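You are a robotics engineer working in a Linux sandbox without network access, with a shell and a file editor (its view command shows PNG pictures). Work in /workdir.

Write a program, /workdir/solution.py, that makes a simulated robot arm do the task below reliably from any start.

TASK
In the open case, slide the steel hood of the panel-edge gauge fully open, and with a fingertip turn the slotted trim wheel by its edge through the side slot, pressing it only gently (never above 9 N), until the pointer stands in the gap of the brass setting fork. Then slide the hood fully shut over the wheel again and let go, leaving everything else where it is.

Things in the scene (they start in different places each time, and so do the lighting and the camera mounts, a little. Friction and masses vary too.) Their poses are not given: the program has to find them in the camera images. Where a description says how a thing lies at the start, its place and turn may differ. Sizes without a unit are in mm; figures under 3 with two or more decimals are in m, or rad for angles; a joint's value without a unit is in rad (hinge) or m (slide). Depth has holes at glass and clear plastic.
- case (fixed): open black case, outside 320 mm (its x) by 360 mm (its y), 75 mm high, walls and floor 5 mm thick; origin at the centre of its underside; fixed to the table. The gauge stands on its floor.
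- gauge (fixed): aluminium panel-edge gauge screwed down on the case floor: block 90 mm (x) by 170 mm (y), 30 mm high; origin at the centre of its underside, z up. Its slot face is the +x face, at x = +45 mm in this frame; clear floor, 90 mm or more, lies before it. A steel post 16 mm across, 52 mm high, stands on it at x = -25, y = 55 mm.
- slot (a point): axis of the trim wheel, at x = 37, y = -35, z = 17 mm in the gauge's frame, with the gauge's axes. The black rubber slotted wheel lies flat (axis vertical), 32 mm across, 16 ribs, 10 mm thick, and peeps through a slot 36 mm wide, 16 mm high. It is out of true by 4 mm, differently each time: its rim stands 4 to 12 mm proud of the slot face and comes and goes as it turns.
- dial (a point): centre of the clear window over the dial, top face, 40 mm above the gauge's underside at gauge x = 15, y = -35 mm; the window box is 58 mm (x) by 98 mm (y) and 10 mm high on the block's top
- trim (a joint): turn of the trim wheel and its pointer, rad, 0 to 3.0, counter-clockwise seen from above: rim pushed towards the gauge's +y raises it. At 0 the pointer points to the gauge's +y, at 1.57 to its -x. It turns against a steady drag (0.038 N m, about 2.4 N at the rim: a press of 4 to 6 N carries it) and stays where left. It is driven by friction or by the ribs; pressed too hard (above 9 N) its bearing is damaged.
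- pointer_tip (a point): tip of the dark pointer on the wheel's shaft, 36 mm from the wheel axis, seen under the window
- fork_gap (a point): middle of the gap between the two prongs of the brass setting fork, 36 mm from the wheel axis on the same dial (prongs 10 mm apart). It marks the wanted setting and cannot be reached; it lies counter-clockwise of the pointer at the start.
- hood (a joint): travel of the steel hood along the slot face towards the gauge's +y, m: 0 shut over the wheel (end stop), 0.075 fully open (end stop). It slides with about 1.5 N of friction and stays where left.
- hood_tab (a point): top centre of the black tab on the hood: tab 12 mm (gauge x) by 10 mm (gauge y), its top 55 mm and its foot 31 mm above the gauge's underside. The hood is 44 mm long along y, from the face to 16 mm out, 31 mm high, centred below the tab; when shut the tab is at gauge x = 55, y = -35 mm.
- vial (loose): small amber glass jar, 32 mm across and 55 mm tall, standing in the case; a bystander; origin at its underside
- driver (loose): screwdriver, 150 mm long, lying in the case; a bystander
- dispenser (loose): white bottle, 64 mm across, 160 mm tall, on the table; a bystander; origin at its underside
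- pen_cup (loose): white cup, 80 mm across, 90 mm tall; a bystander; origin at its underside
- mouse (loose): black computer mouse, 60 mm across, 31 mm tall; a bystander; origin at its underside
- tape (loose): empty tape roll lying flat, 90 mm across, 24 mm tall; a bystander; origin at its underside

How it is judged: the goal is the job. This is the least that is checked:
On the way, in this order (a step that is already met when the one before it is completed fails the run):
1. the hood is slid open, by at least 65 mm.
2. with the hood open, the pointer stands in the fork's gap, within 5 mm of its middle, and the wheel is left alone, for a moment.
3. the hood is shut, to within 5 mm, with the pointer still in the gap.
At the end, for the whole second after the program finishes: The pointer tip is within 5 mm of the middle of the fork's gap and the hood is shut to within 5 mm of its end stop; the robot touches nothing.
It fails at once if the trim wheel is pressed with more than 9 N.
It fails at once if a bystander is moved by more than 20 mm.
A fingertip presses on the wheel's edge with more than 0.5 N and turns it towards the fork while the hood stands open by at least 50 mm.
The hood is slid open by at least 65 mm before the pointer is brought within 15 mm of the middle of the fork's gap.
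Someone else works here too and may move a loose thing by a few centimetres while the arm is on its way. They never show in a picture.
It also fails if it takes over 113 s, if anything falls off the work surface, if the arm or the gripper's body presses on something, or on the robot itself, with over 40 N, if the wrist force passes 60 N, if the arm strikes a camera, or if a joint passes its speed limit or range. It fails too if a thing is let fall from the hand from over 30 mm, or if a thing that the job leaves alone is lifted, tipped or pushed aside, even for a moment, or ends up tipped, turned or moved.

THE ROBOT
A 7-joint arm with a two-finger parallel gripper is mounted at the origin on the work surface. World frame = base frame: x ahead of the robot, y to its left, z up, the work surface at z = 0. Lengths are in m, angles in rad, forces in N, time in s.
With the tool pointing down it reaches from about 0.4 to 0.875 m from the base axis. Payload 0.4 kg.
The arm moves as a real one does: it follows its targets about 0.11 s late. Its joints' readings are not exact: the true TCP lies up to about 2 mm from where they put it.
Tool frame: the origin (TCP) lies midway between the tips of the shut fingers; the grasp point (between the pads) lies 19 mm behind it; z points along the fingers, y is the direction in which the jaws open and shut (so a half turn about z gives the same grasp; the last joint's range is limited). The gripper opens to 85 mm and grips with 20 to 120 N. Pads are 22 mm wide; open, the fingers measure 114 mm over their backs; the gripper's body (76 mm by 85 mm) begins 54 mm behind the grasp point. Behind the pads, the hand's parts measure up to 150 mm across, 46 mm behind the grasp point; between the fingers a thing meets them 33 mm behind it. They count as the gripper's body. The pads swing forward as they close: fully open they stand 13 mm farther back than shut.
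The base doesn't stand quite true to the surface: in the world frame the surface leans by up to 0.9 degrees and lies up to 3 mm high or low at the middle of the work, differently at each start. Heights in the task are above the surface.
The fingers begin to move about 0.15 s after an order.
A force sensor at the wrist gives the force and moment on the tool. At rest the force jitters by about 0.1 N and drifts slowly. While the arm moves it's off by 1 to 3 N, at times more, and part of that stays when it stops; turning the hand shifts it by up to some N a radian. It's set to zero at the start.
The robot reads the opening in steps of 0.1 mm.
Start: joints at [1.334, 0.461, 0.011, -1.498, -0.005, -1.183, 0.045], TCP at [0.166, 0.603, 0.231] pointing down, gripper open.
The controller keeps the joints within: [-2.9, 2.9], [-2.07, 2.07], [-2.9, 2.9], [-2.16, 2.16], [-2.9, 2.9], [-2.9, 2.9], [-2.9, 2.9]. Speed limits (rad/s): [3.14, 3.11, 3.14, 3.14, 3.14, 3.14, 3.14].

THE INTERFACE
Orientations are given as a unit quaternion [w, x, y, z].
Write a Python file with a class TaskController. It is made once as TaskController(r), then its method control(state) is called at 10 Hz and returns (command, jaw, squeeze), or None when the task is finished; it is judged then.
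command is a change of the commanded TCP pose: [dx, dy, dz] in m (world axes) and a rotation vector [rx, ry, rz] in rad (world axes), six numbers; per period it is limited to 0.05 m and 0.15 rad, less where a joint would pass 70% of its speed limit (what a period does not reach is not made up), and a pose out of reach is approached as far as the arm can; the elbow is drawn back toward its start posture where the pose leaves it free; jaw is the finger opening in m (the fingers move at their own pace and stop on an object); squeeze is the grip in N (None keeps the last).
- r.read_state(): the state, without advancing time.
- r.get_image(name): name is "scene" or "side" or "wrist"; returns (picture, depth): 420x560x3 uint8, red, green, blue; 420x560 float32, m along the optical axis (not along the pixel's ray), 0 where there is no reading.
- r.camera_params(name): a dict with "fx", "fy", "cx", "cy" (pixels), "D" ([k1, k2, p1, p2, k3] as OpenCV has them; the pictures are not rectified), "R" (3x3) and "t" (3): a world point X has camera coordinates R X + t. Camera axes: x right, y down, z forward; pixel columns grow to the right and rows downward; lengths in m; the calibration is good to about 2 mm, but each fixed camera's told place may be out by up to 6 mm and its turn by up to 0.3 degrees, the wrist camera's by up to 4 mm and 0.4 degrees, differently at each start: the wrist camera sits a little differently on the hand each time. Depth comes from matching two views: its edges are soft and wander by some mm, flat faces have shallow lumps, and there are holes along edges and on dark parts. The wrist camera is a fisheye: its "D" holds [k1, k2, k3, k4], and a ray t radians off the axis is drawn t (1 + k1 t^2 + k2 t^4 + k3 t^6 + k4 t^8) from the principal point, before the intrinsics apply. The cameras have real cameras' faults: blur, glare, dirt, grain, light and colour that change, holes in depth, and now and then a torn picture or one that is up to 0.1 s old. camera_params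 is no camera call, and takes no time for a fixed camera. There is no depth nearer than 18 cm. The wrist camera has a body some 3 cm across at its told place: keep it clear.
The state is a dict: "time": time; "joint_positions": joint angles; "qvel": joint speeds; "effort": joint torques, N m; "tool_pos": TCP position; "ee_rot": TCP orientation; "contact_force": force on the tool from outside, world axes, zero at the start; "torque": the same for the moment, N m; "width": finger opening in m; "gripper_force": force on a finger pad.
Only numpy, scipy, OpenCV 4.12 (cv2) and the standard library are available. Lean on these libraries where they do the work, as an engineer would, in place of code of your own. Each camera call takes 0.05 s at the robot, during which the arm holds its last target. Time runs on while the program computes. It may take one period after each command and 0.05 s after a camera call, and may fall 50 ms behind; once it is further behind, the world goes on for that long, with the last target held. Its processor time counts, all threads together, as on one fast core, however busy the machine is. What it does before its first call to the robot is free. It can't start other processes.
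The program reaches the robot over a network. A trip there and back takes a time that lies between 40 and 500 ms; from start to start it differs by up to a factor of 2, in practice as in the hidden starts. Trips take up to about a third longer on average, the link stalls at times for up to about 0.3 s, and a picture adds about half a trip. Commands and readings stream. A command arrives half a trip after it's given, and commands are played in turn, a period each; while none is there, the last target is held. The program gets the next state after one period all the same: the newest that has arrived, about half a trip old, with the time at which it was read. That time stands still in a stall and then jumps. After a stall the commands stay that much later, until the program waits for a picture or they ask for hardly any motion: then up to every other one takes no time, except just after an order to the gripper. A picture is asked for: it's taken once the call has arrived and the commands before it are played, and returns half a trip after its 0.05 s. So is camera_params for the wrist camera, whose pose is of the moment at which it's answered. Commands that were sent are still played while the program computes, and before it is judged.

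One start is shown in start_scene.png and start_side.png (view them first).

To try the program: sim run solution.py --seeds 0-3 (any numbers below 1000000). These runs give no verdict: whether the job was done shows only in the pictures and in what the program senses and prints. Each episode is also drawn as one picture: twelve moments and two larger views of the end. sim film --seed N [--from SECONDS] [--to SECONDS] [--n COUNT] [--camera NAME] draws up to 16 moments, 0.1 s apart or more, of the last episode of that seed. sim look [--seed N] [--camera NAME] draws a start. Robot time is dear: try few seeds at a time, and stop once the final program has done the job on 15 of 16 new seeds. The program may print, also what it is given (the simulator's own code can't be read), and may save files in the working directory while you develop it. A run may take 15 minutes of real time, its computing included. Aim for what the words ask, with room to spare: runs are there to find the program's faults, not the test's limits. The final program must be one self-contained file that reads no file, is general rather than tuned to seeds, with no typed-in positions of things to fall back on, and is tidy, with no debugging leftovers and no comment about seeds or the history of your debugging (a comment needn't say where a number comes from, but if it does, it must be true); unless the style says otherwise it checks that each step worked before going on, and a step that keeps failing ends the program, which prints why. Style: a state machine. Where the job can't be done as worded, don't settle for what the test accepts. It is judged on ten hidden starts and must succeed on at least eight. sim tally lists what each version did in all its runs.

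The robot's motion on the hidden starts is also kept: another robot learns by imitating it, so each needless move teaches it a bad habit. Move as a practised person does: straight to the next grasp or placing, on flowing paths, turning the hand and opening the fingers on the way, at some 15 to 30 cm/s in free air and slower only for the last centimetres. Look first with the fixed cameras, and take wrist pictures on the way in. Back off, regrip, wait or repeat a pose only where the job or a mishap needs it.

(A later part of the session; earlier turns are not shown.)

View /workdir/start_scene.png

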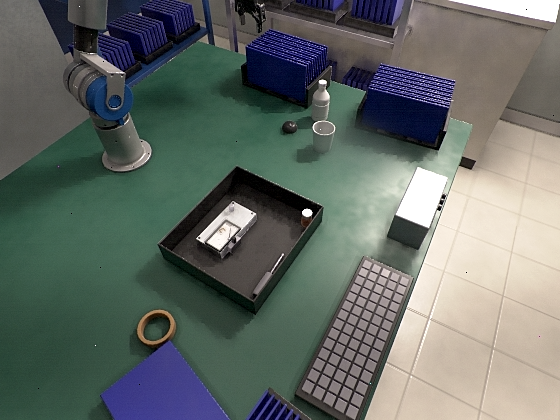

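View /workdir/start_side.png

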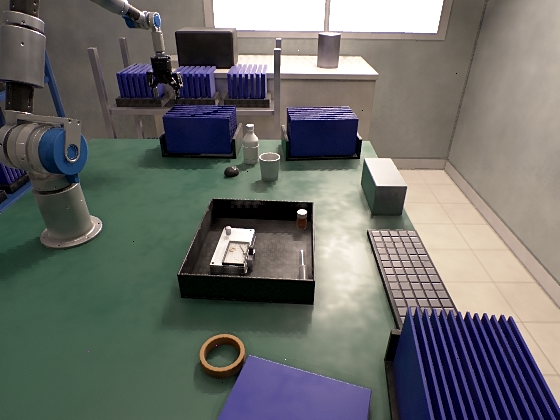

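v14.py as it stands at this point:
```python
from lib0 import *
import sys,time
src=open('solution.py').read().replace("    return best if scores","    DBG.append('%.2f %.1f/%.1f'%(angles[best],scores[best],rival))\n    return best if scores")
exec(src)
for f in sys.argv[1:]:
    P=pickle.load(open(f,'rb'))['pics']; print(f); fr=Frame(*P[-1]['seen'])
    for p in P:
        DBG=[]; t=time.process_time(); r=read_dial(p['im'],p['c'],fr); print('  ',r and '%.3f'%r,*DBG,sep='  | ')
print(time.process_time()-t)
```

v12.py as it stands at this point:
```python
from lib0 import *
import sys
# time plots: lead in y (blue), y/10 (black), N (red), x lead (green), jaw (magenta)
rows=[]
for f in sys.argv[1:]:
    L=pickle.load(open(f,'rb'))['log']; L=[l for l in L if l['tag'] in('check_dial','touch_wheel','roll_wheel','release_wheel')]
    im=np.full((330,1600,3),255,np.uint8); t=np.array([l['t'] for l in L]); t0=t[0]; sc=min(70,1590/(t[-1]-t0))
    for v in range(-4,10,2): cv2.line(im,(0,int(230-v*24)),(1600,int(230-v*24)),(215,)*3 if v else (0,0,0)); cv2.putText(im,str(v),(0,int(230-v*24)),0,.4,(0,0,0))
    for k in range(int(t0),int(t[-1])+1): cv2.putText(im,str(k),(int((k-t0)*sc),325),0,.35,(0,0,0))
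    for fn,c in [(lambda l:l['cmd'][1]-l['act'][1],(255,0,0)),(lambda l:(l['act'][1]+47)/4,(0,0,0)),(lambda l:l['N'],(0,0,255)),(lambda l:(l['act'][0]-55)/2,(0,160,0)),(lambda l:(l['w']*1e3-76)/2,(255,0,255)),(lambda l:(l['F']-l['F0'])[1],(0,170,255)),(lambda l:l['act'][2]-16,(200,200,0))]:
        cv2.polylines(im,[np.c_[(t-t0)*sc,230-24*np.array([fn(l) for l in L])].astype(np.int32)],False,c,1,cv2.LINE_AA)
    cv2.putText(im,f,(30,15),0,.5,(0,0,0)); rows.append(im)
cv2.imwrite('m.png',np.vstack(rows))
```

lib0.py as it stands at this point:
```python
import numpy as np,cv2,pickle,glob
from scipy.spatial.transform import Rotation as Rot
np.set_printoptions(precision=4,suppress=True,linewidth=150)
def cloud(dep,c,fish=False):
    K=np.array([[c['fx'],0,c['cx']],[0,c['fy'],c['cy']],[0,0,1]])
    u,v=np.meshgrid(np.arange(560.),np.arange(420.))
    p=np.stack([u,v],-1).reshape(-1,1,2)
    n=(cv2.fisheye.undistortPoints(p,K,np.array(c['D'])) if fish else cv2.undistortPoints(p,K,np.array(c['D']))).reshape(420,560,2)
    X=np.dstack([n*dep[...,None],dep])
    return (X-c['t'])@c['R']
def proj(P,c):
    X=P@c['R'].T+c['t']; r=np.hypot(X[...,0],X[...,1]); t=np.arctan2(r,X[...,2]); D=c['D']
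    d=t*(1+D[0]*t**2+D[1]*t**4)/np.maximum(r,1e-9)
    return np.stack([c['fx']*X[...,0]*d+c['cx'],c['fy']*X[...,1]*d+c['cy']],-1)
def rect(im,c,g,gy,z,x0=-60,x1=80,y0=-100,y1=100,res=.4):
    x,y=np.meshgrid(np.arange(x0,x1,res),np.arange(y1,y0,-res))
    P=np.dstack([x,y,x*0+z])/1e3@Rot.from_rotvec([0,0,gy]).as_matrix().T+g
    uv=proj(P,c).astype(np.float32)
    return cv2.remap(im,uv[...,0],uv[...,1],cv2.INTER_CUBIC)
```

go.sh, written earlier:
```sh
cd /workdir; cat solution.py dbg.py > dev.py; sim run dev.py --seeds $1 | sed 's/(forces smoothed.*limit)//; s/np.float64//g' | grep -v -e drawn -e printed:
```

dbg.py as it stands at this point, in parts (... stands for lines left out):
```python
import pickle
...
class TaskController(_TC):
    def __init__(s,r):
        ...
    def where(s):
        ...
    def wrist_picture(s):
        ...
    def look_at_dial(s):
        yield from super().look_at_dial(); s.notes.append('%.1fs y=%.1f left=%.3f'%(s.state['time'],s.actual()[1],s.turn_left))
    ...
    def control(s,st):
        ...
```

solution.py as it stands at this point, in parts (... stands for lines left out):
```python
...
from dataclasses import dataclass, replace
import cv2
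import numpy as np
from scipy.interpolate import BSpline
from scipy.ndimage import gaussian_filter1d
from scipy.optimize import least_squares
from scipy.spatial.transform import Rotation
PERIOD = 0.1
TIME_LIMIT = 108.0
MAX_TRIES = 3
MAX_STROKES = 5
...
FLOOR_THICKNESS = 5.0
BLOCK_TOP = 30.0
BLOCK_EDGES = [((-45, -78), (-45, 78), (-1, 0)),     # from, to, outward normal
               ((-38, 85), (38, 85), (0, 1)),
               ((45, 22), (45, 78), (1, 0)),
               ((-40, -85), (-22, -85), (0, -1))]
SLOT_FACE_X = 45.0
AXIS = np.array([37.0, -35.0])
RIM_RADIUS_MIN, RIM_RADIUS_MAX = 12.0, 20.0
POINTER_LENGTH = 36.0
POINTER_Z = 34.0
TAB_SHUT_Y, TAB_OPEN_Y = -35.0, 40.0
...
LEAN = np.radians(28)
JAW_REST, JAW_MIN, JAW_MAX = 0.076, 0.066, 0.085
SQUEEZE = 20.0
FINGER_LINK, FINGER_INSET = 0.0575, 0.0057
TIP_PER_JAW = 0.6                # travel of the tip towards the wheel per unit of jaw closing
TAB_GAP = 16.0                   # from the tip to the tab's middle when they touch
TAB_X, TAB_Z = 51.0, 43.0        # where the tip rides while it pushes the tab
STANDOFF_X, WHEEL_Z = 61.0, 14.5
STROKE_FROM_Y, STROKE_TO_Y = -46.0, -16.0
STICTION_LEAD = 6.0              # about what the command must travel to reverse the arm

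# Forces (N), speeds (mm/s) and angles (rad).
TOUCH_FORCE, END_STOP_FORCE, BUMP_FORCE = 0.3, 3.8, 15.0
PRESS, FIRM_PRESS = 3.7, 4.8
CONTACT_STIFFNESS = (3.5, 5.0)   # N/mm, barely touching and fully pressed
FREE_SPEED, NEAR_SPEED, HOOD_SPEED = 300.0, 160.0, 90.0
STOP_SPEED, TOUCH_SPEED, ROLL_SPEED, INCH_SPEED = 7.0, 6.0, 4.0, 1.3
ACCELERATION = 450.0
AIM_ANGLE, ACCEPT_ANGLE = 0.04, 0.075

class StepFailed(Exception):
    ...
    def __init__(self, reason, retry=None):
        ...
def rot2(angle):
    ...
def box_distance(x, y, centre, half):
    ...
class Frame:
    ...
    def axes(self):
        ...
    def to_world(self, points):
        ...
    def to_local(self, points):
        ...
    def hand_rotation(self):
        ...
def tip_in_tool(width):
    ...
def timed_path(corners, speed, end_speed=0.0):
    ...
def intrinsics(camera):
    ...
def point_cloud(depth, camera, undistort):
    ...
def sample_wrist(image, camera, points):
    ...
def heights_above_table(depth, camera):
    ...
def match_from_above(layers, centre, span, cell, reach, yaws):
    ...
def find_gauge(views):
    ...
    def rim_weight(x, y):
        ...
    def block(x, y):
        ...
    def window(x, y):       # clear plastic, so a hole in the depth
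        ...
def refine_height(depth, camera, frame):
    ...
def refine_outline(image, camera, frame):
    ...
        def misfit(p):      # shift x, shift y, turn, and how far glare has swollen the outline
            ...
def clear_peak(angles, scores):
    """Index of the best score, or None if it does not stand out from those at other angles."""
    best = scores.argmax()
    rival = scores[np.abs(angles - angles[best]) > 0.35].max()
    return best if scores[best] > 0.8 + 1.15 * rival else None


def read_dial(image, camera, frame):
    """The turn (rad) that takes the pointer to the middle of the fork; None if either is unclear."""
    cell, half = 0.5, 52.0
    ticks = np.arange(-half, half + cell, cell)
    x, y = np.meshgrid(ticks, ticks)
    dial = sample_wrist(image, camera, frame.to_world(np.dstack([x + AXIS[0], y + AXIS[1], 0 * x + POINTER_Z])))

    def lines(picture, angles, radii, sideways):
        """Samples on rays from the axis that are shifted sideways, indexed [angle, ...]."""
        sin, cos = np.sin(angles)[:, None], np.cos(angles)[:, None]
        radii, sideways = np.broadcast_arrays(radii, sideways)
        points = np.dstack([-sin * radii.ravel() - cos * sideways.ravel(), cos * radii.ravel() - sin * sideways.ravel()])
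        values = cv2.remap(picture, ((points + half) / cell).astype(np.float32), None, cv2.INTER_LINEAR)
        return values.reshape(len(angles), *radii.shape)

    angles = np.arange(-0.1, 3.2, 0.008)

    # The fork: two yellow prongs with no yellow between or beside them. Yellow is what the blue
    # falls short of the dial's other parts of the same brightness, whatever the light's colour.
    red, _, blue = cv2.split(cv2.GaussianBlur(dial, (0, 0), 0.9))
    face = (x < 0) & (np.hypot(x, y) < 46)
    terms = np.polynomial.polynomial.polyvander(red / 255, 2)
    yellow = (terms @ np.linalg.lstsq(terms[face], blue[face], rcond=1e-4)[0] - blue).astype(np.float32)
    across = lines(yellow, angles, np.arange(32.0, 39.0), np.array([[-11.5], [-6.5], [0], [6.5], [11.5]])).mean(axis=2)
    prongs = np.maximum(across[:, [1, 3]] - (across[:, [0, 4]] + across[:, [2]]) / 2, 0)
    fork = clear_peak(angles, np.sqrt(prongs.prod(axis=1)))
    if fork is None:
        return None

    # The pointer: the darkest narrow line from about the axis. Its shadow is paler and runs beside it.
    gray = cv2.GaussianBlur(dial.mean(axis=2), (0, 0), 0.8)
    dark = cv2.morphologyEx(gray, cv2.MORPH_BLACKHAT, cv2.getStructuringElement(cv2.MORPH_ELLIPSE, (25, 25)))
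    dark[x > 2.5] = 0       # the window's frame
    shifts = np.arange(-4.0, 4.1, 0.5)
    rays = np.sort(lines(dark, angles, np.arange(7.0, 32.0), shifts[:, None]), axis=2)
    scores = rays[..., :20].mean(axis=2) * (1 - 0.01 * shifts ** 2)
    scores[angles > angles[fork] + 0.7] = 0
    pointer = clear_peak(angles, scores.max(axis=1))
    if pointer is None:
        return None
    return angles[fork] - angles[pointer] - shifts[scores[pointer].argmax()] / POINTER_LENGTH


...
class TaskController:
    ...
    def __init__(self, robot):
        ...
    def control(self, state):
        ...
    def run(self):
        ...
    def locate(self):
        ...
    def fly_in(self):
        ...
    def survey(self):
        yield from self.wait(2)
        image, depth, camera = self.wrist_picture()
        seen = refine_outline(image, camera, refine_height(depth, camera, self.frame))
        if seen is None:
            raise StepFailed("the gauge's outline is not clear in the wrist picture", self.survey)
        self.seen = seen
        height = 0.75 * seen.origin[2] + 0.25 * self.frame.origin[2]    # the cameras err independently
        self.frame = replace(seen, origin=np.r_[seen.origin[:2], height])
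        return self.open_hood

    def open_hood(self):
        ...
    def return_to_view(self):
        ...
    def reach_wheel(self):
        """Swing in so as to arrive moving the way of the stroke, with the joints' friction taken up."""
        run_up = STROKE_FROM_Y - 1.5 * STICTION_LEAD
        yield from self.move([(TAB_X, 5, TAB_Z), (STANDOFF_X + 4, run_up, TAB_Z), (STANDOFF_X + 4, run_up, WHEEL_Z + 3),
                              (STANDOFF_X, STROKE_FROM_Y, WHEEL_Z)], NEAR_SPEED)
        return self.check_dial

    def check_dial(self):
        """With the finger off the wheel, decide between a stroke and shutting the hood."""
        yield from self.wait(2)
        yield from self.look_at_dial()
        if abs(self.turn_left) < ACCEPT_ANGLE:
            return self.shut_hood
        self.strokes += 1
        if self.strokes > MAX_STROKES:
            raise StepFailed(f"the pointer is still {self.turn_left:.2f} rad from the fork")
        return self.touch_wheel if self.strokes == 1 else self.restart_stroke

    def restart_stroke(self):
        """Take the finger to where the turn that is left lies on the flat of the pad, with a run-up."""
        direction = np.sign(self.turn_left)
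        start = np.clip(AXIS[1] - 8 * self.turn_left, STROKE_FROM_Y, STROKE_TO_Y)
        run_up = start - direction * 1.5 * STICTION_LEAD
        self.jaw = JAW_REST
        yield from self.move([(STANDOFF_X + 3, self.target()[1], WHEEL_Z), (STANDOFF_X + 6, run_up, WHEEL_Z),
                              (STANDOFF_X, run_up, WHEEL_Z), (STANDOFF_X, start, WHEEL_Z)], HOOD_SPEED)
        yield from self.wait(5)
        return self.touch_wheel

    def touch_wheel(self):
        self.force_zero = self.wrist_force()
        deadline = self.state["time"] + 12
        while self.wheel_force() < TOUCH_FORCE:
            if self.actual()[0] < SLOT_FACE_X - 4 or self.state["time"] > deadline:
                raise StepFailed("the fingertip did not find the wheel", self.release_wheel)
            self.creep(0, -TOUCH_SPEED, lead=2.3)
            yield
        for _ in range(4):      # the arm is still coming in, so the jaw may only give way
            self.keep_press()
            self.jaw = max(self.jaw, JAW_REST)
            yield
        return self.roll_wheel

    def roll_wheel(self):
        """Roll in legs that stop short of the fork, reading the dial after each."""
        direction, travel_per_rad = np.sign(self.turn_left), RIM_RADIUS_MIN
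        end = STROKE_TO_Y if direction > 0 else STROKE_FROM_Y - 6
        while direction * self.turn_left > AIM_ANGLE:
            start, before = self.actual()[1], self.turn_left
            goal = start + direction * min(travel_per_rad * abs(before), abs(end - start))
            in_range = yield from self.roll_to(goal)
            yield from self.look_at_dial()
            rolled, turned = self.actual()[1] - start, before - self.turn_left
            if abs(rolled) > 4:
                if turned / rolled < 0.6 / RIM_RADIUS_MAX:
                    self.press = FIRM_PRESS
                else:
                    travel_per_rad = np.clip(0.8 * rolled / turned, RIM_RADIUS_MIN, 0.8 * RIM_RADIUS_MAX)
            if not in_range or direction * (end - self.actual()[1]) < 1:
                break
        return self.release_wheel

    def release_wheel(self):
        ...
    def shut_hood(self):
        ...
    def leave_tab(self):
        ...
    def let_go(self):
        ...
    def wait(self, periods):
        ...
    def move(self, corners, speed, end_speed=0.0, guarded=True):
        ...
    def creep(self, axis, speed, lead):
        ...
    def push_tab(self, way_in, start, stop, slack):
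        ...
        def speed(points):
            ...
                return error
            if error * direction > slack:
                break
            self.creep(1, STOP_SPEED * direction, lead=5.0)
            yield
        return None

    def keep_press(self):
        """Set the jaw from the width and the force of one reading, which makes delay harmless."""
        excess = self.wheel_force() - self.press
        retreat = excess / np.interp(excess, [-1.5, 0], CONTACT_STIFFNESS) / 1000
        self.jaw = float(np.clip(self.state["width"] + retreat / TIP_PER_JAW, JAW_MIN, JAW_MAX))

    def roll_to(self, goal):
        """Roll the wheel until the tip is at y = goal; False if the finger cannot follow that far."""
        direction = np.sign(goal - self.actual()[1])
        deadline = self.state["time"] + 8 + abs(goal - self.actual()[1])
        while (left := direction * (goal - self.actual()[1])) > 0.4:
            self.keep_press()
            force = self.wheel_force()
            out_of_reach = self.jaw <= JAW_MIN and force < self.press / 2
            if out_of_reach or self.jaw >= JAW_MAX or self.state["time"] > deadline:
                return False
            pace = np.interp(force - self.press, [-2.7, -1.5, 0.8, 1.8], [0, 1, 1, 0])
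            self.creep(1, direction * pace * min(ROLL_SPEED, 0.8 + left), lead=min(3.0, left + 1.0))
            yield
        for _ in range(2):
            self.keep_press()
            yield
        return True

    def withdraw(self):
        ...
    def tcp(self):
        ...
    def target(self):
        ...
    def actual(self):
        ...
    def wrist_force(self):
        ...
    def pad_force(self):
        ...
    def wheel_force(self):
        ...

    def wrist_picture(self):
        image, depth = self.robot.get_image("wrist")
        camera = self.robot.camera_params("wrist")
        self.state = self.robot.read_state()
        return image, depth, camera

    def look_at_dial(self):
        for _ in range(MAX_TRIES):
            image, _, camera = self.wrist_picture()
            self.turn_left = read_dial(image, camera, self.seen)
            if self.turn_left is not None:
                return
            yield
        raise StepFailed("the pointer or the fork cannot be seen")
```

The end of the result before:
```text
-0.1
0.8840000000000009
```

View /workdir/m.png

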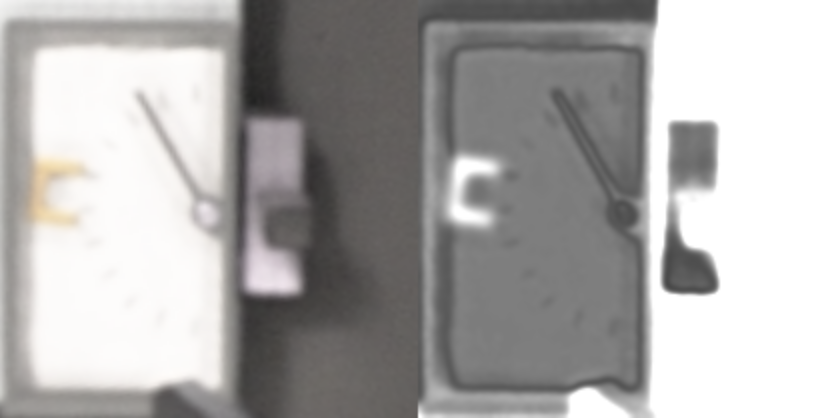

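```bash
cd /workdir; python3 - <<'E'
s=open('solution.py').read()
def rep(a,b):
    global s
    assert s.count(a)==1,a
    s=s.replace(a,b)
rep('''    face = (x < 0) & (np.hypot(x, y) < 46)
''','')
rep('''    angles = np.arange(-0.1, 3.2, 0.008)
''','''    angles = np.arange(-0.1, 3.2, 0.008)
    face = (x <= 2.5) & (np.hypot(x, y) < 46)
''')
rep('''    yellow = (terms @ np.linalg.lstsq(terms[face], blue[face], rcond=1e-4)[0] - blue).astype(np.float32)
''','''    yellow = face * (terms @ np.linalg.lstsq(terms[face], blue[face], rcond=1e-4)[0] - blue).astype(np.float32)
''')
rep('''    dark = cv2.morphologyEx(gray, cv2.MORPH_BLACKHAT, cv2.getStructuringElement(cv2.MORPH_ELLIPSE, (25, 25)))
    dark[x > 2.5] = 0       # the window's frame
''','''    dark = face * cv2.morphologyEx(gray, cv2.MORPH_BLACKHAT, cv2.getStructuringElement(cv2.MORPH_ELLIPSE, (25, 25)))
''')
open('solution.py','w').write(s)
E
python3 v14.py d/r_* d/a/r_* | awk -F'|' '{split($3,a,/[ \/]+/); if (NF>3 && a[4]/a[3]>0.25 || /None/) print}'
mv d/r_* d/a; cat solution.py dbg.py > rev.py; cat >> rev.py <<'E'
    def look_at_dial(s):
        yield from _TC.look_at_dial(s); s.notes.append('%.1fs y=%.1f left=%.3f'%(s.state['time'],s.actual()[1],s.turn_left))
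        if not any(l['tag']=='release_wheel' for l in s.log): s.turn_left+=0.14
E
sim run rev.py --seeds 8-9 | grep -v drawn; python3 v12.py d/r_*
```

View /workdir/m.png

```text
    | -0.006  | 1.58 20.8/5.4  | 1.57 52.5/12.5
    | 0.324  | 1.60 17.3/4.7  | 1.25 30.4/7.2
seed 8: ran (40.99 s, 0.38 s of it while the program computed)
  peaks (forces smoothed over 0.04 s; joint_speed as a share of its limit): {'wrist_N': 8.84, 'joint_speed': 0.27}
  printed:
    Done: hood shut, pointer 0.7 mm from the fork's middle.
    /workdir/d/r_534_70.pkl yaw 11 frame-seen [-0.   3.2 -1.2] coarse-seen [ 0.5  3.3 -4.8]
    locate@0.0 fly_in@1.1 survey@4.4 open_hood@4.6 reach_wheel@9.1 check_dial@10.4 touch_wheel@10.6 roll_wheel@13.4 release_wheel@24.6 check_dial@25.5 restart_stroke@25.7 touch_wheel@27.7 roll_wheel@30.7 release_wheel@32.6 check_dial@33.5 shut_hood@33.7 let_go@38.0 -@39.0
    11.2s y=-46.0 left=1.366; 21.3s y=-26.7 left=0.528; 25.2s y=-16.1 left=0.288; 26.4s y=-15.9 left=0.300; 33.2s y=-33.0 left=-0.002; 34.3s y=-31.1 left=-0.020
    maxN 6.1 max|F| 7.0 jaw 68.2..78.1 stops [(np.float64(24.1), 7.1), (np.float64(-19.7), 8.7)]
seed 9: ran (46.59 s, 0.42 s of it while the program computed)
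  peaks (forces smoothed over 0.04 s; joint_speed as a share of its limit): {'wrist_N': 9.93, 'joint_speed': 0.24}
  printed:
    Done: hood shut, pointer 0.6 mm from the fork's middle.
    /workdir/d/r_588_-38.pkl yaw -6 frame-seen [ 0.  -0.4  0.5] coarse-seen [-8.9  7.3  1.9]
    locate@0.0 fly_in@1.1 survey@4.7 open_hood@4.9 reach_wheel@8.8 check_dial@10.1 touch_wheel@10.3 roll_wheel@14.0 release_wheel@25.2 check_dial@26.1 restart_stroke@26.3 touch_wheel@28.2 roll_wheel@32.0 release_wheel@38.3 check_dial@39.1 shut_hood@39.4 let_go@43.6 -@44.6
    10.9s y=-46.1 left=1.178; 20.8s y=-29.4 left=0.334; 23.9s y=-21.6 left=-0.036; 25.8s y=-19.5 left=-0.132; 26.9s y=-18.4 left=-0.134; 35.6s y=-35.1 left=-0.092; 37.1s y=-36.2 left=-0.076; 38.9s y=-37.7 left=-0.002; 39.9s y=-40.9 left=0.016
    maxN 5.1 max|F| 6.5 jaw 69.8..78.6 stops [(np.float64(24.1), 7.0), (np.float64(-19.7), 8.3)]
2 run
```

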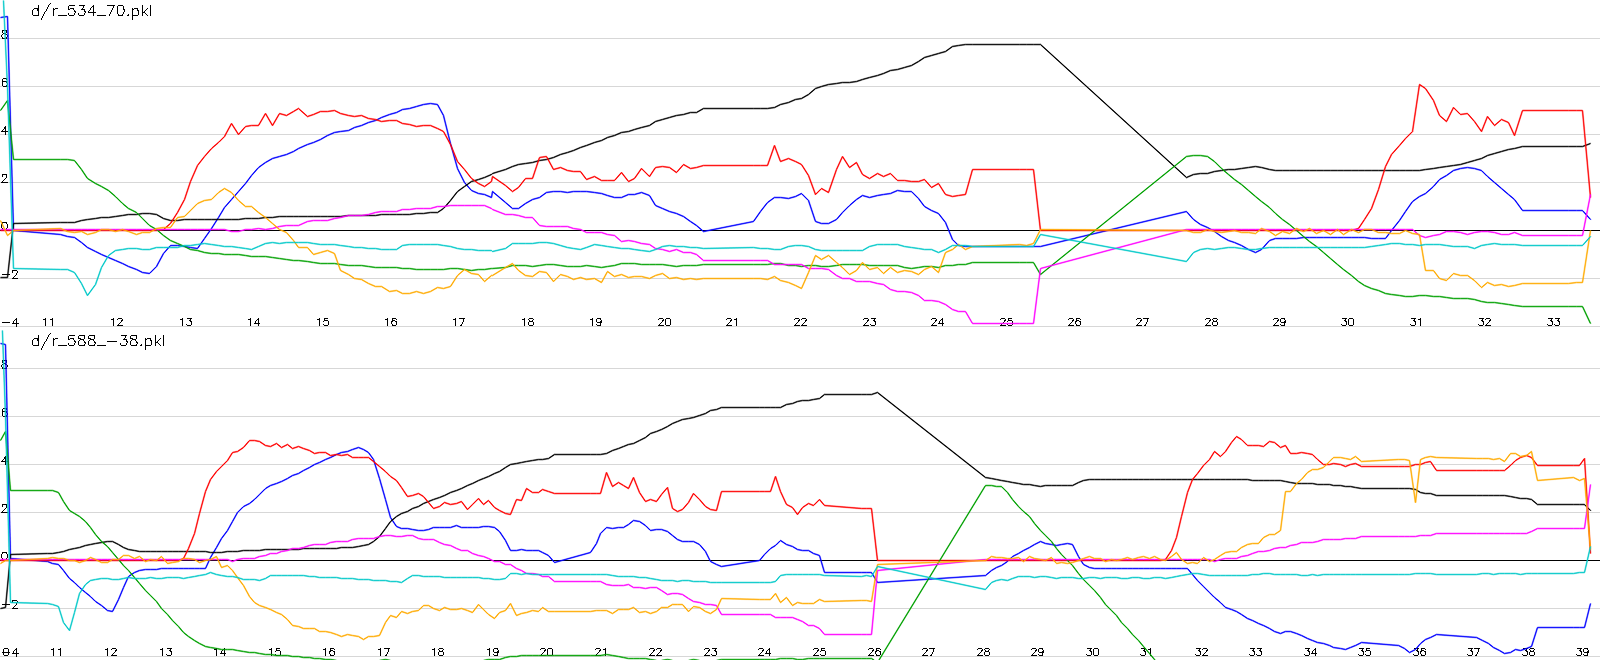

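```bash
cd /workdir; python3 - <<'E'
s=open('solution.py').read()
def rep(a,b):
    global s
    assert s.count(a)==1,a
    s=s.replace(a,b)
rep('''    def keep_press(self):
        """Set the jaw from the width and the force of one reading, which makes delay harmless."""
        excess = self.wheel_force() - self.press
''','''    def keep_press(self, boost=0.0):
        """Set the jaw from the width and the force of one reading, so that delay does not wind it up."""
        excess = self.wheel_force() - self.press - boost
''')
rep('''        while (left := direction * (goal - self.actual()[1])) > 0.4:
            self.keep_press()
            force = self.wheel_force()
''','''        boost = 0.0             # makes up the force that is lost in following a rim that recedes
        while (left := direction * (goal - self.actual()[1])) > 0.4:
            force = self.wheel_force()
            boost = np.clip(boost + (self.press - force) * (0.15 if force < self.press else 0.5), 0, MAX_BOOST)
            self.keep_press(boost)
''')
rep("PRESS, FIRM_PRESS = 3.7, 4.8","PRESS, FIRM_PRESS, MAX_BOOST = 3.7, 4.5, 1.5")
rep('''        self.force_zero = self.wrist_force()
        deadline = self.state["time"] + 12
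''','''        """Feel for the rim, drifting the way of the stroke so that the joints do not reverse."""
        self.force_zero = self.wrist_force()
        start, deadline = self.target()[1], self.state["time"] + 12
''')
rep('''            self.creep(0, -TOUCH_SPEED, lead=2.3)
''','''            self.creep(0, -TOUCH_SPEED, lead=2.3)
            if abs(self.target()[1] - start) < TOUCH_DRIFT:
                self.creep(1, np.sign(self.turn_left) * INCH_SPEED, lead=2.3)
''')
rep('''STROKE_FROM_Y, STROKE_TO_Y = -46.0, -16.0
STICTION_LEAD = 6.0              # about what the command must travel to reverse the arm
''','''STROKE_FROM_Y, STROKE_TO_Y = -49.5, -16.0
TOUCH_DRIFT = 3.5
STICTION_LEAD = 6.0              # about what the command must travel to reverse the arm
''')
s=s.replace("1.5 * STICTION_LEAD","STICTION_LEAD")
rep("AXIS[1] - 8 * self.turn_left,","AXIS[1] - 8 * self.turn_left - direction * TOUCH_DRIFT,")
rep("STROKE_FROM_Y - 6\n","STROKE_FROM_Y\n")
open('solution.py','w').write(s)
E
mv d/r_* d/a; bash go.sh 100-103; python3 v12.py d/r_*
```

View /workdir/m.png

```text
seed 100: ran (35.29 s, 0.57 s of it while the program computed)
  peaks : {'wrist_N': 10.3, 'joint_speed': 0.28}
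    Done: hood shut, pointer 1.4 mm from the fork's middle.
    /workdir/d/r_529_-167.pkl yaw 27 frame-seen [0.  3.2 1. ] coarse-seen [0.4 3.9 3.9]
    locate@0.0 fly_in@1.1 survey@5.0 open_hood@5.2 reach_wheel@9.4 check_dial@10.6 touch_wheel@10.8 roll_wheel@14.1 release_wheel@27.7 check_dial@28.5 shut_hood@28.7 let_go@32.5 -@33.5
    11.2s y=-49.2 left=1.190; 24.4s y=-32.1 left=0.674; 28.2s y=-21.1 left=0.016; 29.1s y=-21.6 left=0.040
    maxN 5.6 max|F| 7.2 jaw 72.8..84.2 stops [((24.1), 8.1), ((-19.7), 9.5)]
seed 101: ran (29.77 s, 0.52 s of it while the program computed)
  peaks : {'wrist_N': 7.79, 'joint_speed': 0.25}
    Done: hood shut, pointer 0.1 mm from the fork's middle.
    /workdir/d/r_594_-79.pkl yaw -3 frame-seen [0.  3.  0.1] coarse-seen [-4.2  7.2  0.3]
    locate@0.0 fly_in@1.0 survey@4.7 open_hood@4.9 reach_wheel@9.0 check_dial@10.2 touch_wheel@10.4 roll_wheel@13.3 release_wheel@22.2 check_dial@22.9 shut_hood@23.1 let_go@27.0 -@28.0
    10.8s y=-49.9 left=1.412; 18.9s y=-29.1 left=0.364; 21.0s y=-23.9 left=0.086; 22.6s y=-22.7 left=0.014; 23.4s y=-21.4 left=0.004
    maxN 5.1 max|F| 5.1 jaw 70.5..78.0 stops [((24.1), 6.7), ((-19.7), 7.6)]
seed 102: ran (21.19 s, 0.53 s of it while the program computed)
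  peaks : {'wrist_N': 6.51, 'joint_speed': 0.28}
    Stopped in roll_wheel: the pointer or the fork cannot be seen.
    /workdir/d/r_450_24.pkl yaw 15 frame-seen [ 0.  -1.1  0.9] coarse-seen [-4.   5.4  3.7]
    locate@0.0 fly_in@1.1 survey@4.3 open_hood@4.5 reach_wheel@7.9 check_dial@9.1 touch_wheel@9.3 roll_wheel@11.8 withdraw@18.5 -@19.4
    9.7s y=-49.5 left=0.806
    maxN 5.0 max|F| 6.4 jaw 75.9..79.2 stops [((24.1), 6.6), ((-46.7), 5.0)]
seed 103: ran (33.25 s, 0.56 s of it while the program computed)
  peaks : {'wrist_N': 8.9, 'joint_speed': 0.26}
    Done: hood shut, pointer 0.5 mm from the fork's middle.
    /workdir/d/r_507_-52.pkl yaw -4 frame-seen [0.  2.2 0.8] coarse-seen [-12.1  10.5   3.3]
    locate@0.0 fly_in@1.1 survey@4.6 open_hood@4.8 reach_wheel@8.7 check_dial@9.9 touch_wheel@10.1 roll_wheel@13.5 release_wheel@25.7 check_dial@26.4 shut_hood@26.6 let_go@30.5 -@31.5
    10.5s y=-49.6 left=1.516; 21.1s y=-26.8 left=0.284; 23.1s y=-23.0 left=0.226; 24.7s y=-20.0 left=0.090; 26.1s y=-18.8 left=0.002; 27.0s y=-17.5 left=0.014
    maxN 4.9 max|F| 6.2 jaw 70.4..78.5 stops [((24.1), 6.4), ((-19.6), 8.9)]
4 run
```

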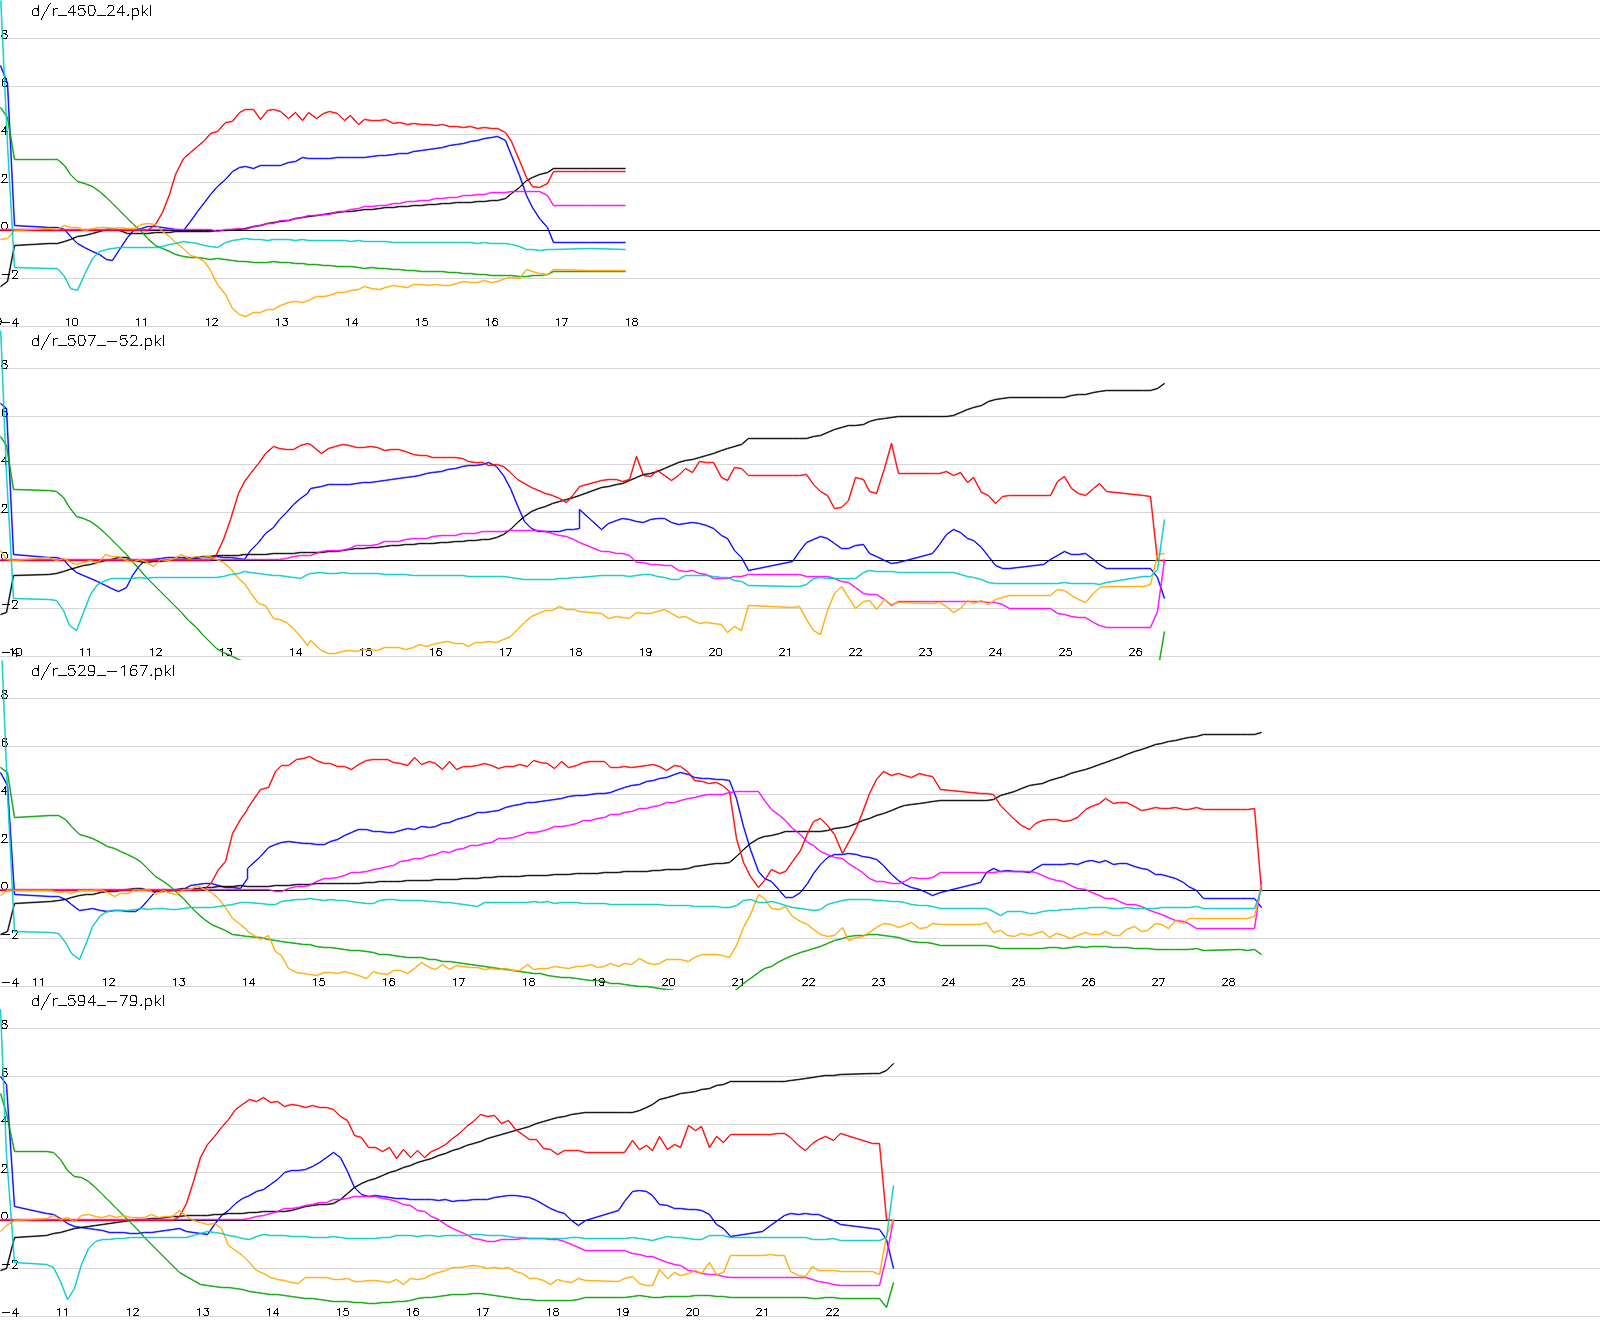

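```bash
cd /workdir; python3 v14.py d/r_450_24.pkl d/r_529*; python3 - <<'E'
from lib0 import *
P=pickle.load(open('d/r_450_24.pkl','rb'))['pics']; g,gy=P[-1]['seen']
a=np.hstack([cv2.resize(rect(p['im'],p['c'],g,gy,34,-20,60,-85,15,.25)[...,::-1],(336,420)) for p in P[:5]])
cv2.imwrite('m.png',np.vstack([a,np.hstack([p['im'][...,::-1] for p in P[:3]])]))
E
```

View /workdir/m.png

```text
d/r_450_24.pkl
    | 0.856  | 1.38 22.4/1.8  | 0.52 25.2/8.0
    | 0.806  | 1.33 14.0/1.4  | 0.54 31.1/17.4
    | None  | 1.38 20.5/6.1  | 1.10 45.7/40.4
    | None  | 1.38 20.3/5.7  | 1.10 46.1/40.3
    | None  | 1.38 20.1/5.8  | 1.10 45.9/40.4
    | 0.288  | 1.40 12.9/4.6  | 1.11 43.8/21.2
d/r_529_-167.pkl
    | 1.226  | 1.65 23.4/1.9  | 0.41 46.2/8.9
    | 1.190  | 1.60 24.8/4.7  | 0.42 23.5/5.4
    | 0.674  | 1.64 35.4/6.6  | 0.95 64.6/15.8
    | 0.016  | 1.64 37.8/3.1  | 1.62 64.4/16.3
    | 0.040  | 1.56 44.2/3.1  | 1.57 55.6/16.3
    | 0.018  | 1.65 39.3/6.1  | 1.62 51.1/17.8
0.03753119100000024
```

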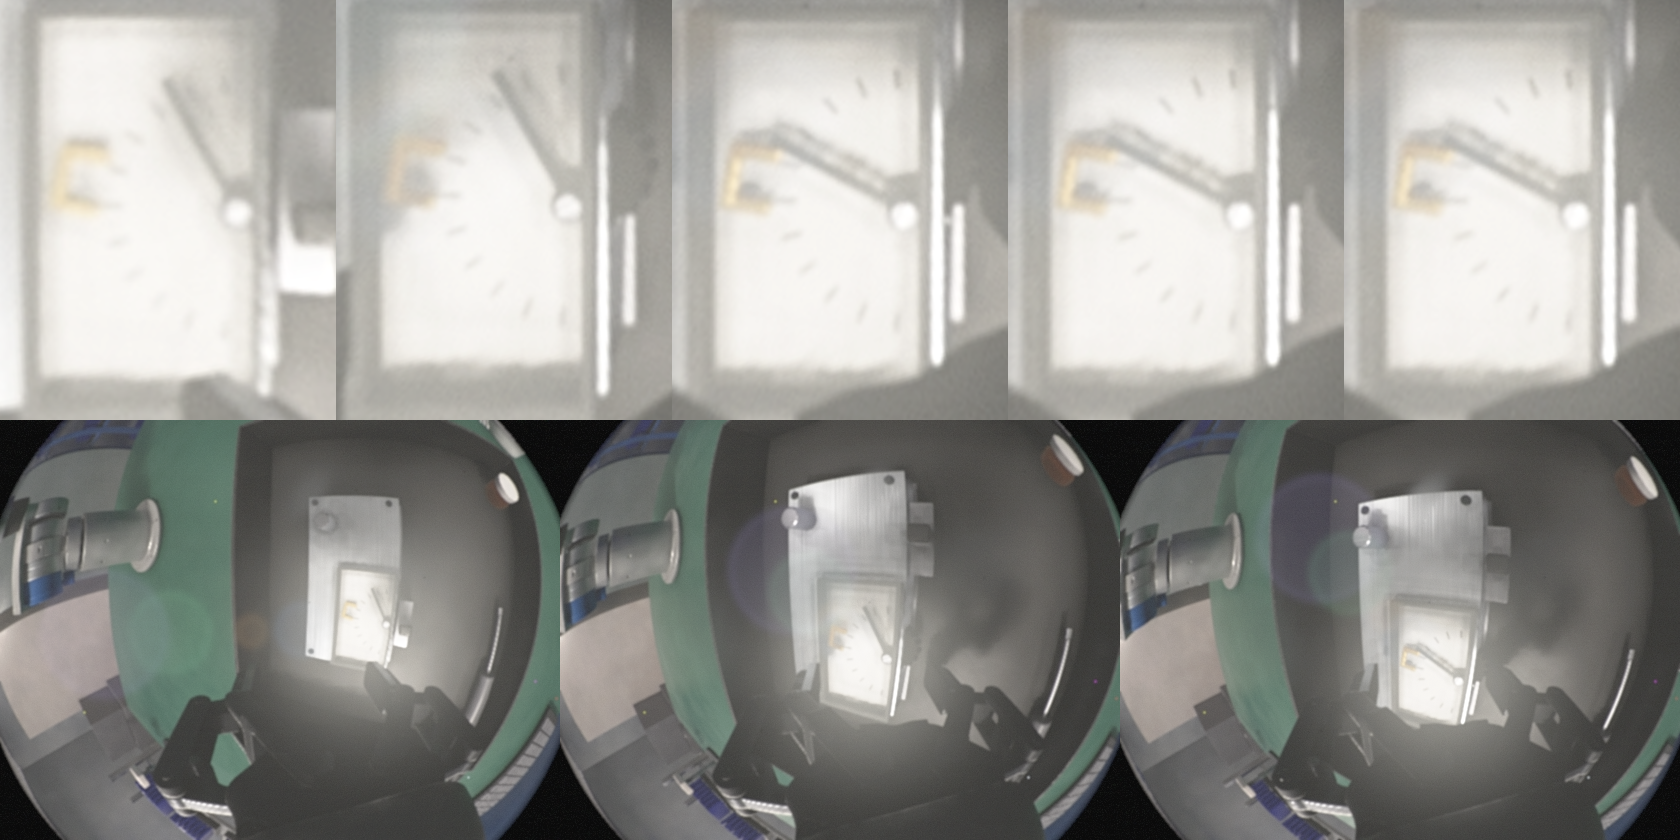

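```bash
cd /workdir; python3 - <<'E'
s=open('solution.py').read()
def rep(a,b):
    global s
    assert s.count(a)==1,a
    s=s.replace(a,b)
rep('''def read_dial(image, camera, frame):
    """The turn (rad) that takes the pointer to the middle of the fork; None if either is unclear."""
''','''def read_dial(image, camera, frame, most=np.pi):
    """The turn (rad, up to `most`) that takes the pointer to the fork's middle; None if unclear."""
''')
rep('''    gray = cv2.GaussianBlur(dial.mean(axis=2), (0, 0), 0.8)
''','''    gray = cv2.GaussianBlur(dial.mean(axis=2), (0, 0), 0.8) * (x < 5)      # no glints from the slot face
''')
rep("scores[angles > angles[fork] + 0.7] = 0","scores[(angles > angles[fork] + 0.7) | (angles < angles[fork] - most)] = 0")
rep('''    def look_at_dial(self):
        for _ in range(MAX_TRIES):
            image, _, camera = self.wrist_picture()
            self.turn_left = read_dial(image, camera, self.seen)
            if self.turn_left is not None:
                return
            yield
        raise StepFailed("the pointer or the fork cannot be seen")
''','''    def look_at_dial(self, retry):
        most = np.pi if self.turn_left is None else abs(self.turn_left) + 0.5
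        for _ in range(2):
            image, _, camera = self.wrist_picture()
            turn = read_dial(image, camera, self.seen, most)
            if turn is not None:
                self.turn_left = turn
                return
            yield
        raise StepFailed("the pointer or the fork cannot be seen", retry)
''')
rep('''        yield from self.wait(2)
        yield from self.look_at_dial()
''','''        yield from self.wait(2)
        yield from self.look_at_dial(retry=self.dodge_glare)
''')
rep('''            yield from self.look_at_dial()
''','''            yield from self.look_at_dial(retry=self.release_wheel)
''')
rep('''        return self.touch_wheel if self.strokes == 1 else self.restart_stroke
''','''        at_start = np.allclose(self.target(), (STANDOFF_X, STROKE_FROM_Y, WHEEL_Z), atol=0.1)
        return self.touch_wheel if at_start else self.restart_stroke

    def dodge_glare(self):
        y = self.target()[1]
        yield from self.move([(STANDOFF_X + 4, y, WHEEL_Z), (STANDOFF_X + 4, y - 20, WHEEL_Z)], HOOD_SPEED)
        return self.check_dial
''')
rep('''        for _ in range(4):      # the arm is still coming in, so the jaw may only give way
''','''        self.tip = self.frame.to_world(self.target() + (1, 0, 0))
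        for _ in range(4):      # the arm is still coming in, so the jaw may only give way
''')
rep("PRESS, FIRM_PRESS, MAX_BOOST = 3.7, 4.5, 1.5","PRESS, FIRM_PRESS, MAX_BOOST = 3.4, 4.4, 1.5")
rep("[-2.7, -1.5, 0.8, 1.8]","[-2.5, -1.3, 0.6, 1.5]")
open('solution.py','w').write(s)
s=open('dbg.py').read()
rep("def look_at_dial(s)","def look_at_dial(s,retry)");rep("look_at_dial();","look_at_dial(retry);")
open('dbg.py','w').write(s)
E
python3 v14.py d/r_* d/a/r_* | awk -F'|' '{split($3,a,/[ \/]+/);split($4,b,/[ \/]+/); if (NF>3 && (a[4]/a[3]>0.3||b[4]/b[3]>0.42||b[2]<0.25) || /None/|| /pkl/) print}'
mv d/r_* d/a; bash go.sh 100,102,104,105; python3 v12.py d/r_*
```

View /workdir/m.png

```text
d/r_450_24.pkl
    | 0.280  | 1.38 20.5/6.1  | 1.10 45.7/20.5
    | 0.280  | 1.38 20.3/5.7  | 1.10 46.1/21.0
    | 0.280  | 1.38 20.1/5.8  | 1.10 45.9/20.8
    | 0.288  | 1.40 12.9/4.6  | 1.11 43.8/18.9
d/r_507_-52.pkl
    | 1.602  | 1.72 23.7/1.1  | 0.16 5.1/1.6
    | 1.516  | 1.67 22.8/1.6  | 0.12 15.6/3.5
d/r_529_-167.pkl
d/r_594_-79.pkl
    | 1.412  | 1.75 41.0/1.1  | 0.36 15.0/7.7
    | 0.364  | 1.80 46.2/2.3  | 1.47 54.6/36.9
    | 0.086  | 1.80 46.4/0.9  | 1.73 56.5/34.5
    | 0.014  | 1.80 49.0/1.8  | 1.80 62.9/34.6
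    | 0.004  | 1.79 46.4/2.9  | 1.81 60.0/32.8
    | 0.042  | 1.79 41.5/3.8  | 1.79 61.4/30.2
d/a/r_434_55.pkl
d/a/r_483_62.pkl
d/a/r_486_100.pkl
    | 1.294  | 1.64 53.5/4.6  | 0.36 55.5/27.2
    | 0.400  | 1.67 32.8/2.2  | 1.27 38.9/17.8
d/a/r_514_144.pkl
    | 1.526  | 1.59 32.3/5.7  | 0.08 32.9/3.3
    | 1.466  | 1.60 34.0/5.0  | 0.12 12.6/3.2
d/a/r_534_70.pkl
    | 0.300  | 1.76 41.0/3.6  | 1.48 72.9/32.6
    | -0.020  | 1.76 40.9/2.6  | 1.80 61.7/28.4
    | -0.024  | 1.77 36.5/1.4  | 1.85 58.8/28.3
d/a/r_558_-158.pkl
d/a/r_588_-38.pkl
d/a/r_614_92.pkl
d/a/r_628_31.pkl
    | 0.426  | 1.60 21.8/4.1  | 1.16 45.3/19.5
d/a/r_648_51.pkl
    | 1.492  | 1.61 12.5/2.1  | 0.09 12.1/1.2
    | 1.364  | 1.56 23.0/3.6  | 0.16 16.9/3.5
seed 100: ran (34.28 s, 0.57 s of it while the program computed)
  peaks : {'wrist_N': 10.25, 'joint_speed': 0.28}
    Done: hood shut, pointer 0.3 mm from the fork's middle.
    /workdir/d/r_529_-167.pkl yaw 27 frame-seen [0.  3.2 1. ] coarse-seen [0.4 3.9 3.9]
    locate@0.0 fly_in@1.1 survey@5.0 open_hood@5.2 reach_wheel@9.4 check_dial@10.6 touch_wheel@10.8 roll_wheel@14.1 release_wheel@26.5 check_dial@27.3 shut_hood@27.5 let_go@31.5 -@32.5
    11.2s y=-49.2 left=1.190; 23.4s y=-32.2 left=0.618; 27.0s y=-22.1 left=0.000; 28.0s y=-22.6 left=0.008
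    maxN 5.6 max|F| 7.2 jaw 70.7..81.4 stops [((24.1), 8.1), ((-19.7), 9.4)]
seed 102: ran (25.93 s, 0.53 s of it while the program computed)
  peaks : {'wrist_N': 10.73, 'joint_speed': 0.28}
    Done: hood shut, pointer 0.7 mm from the fork's middle.
    /workdir/d/r_450_24.pkl yaw 15 frame-seen [ 0.  -1.1  0.9] coarse-seen [-4.   5.4  3.7]
    locate@0.0 fly_in@1.1 survey@4.3 open_hood@4.5 reach_wheel@7.9 check_dial@9.1 touch_wheel@9.3 roll_wheel@11.8 release_wheel@18.2 check_dial@18.9 shut_hood@19.1 let_go@23.1 -@24.1
    9.7s y=-49.5 left=0.806; 16.4s y=-36.9 left=0.304; 18.6s y=-31.9 left=0.024; 19.6s y=-31.1 left=0.020
    maxN 4.6 max|F| 5.8 jaw 73.1..77.1 stops [((24.1), 6.6), ((-19.7), 10.4)]
seed 104: ran (28.94 s, 0.38 s of it while the program computed)
  peaks : {'wrist_N': 9.99, 'joint_speed': 0.26}
    Done: hood shut, pointer 0.4 mm from the fork's middle.
    /workdir/d/r_534_111.pkl yaw 3 frame-seen [ 0.   2.4 -0.3] coarse-seen [-6.   8.7 -1.1]
    locate@0.0 fly_in@0.9 survey@4.0 open_hood@4.2 reach_wheel@8.2 check_dial@9.4 touch_wheel@9.6 roll_wheel@12.0 release_wheel@21.1 check_dial@21.9 shut_hood@22.1 let_go@26.1 -@27.1
    10.0s y=-49.7 left=1.338; 17.1s y=-31.1 left=0.502; 20.1s y=-23.0 left=0.062; 21.6s y=-21.8 left=-0.012; 22.5s y=-20.3 left=-0.010
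    maxN 4.5 max|F| 4.5 jaw 69.1..76.0 stops [((24.1), 6.7), ((-19.6), 8.2)]
seed 105: ran (32.0 s, 1.12 s of it while the program computed)
  peaks : {'wrist_N': 10.8, 'joint_speed': 0.24}
    Done: hood shut, pointer 1.4 mm from the fork's middle.
    /workdir/d/r_474_20.pkl yaw -18 frame-seen [ 0.  -0.7  1.5] coarse-seen [-10.2  -1.4   6.1]
    locate@0.0 fly_in@1.8 survey@5.0 open_hood@5.2 reach_wheel@9.1 check_dial@10.2 touch_wheel@10.4 roll_wheel@14.7 release_wheel@23.7 check_dial@24.6 shut_hood@24.8 let_go@29.0 -@30.0
    11.1s y=-49.3 left=1.308; 20.7s y=-29.4 left=0.574; 24.3s y=-19.6 left=-0.030; 25.3s y=-19.0 left=-0.040
    maxN 5.1 max|F| 5.5 jaw 67.3..76.3 stops [((24.1), 7.0), ((-20.0), 9.4)]
4 run
```

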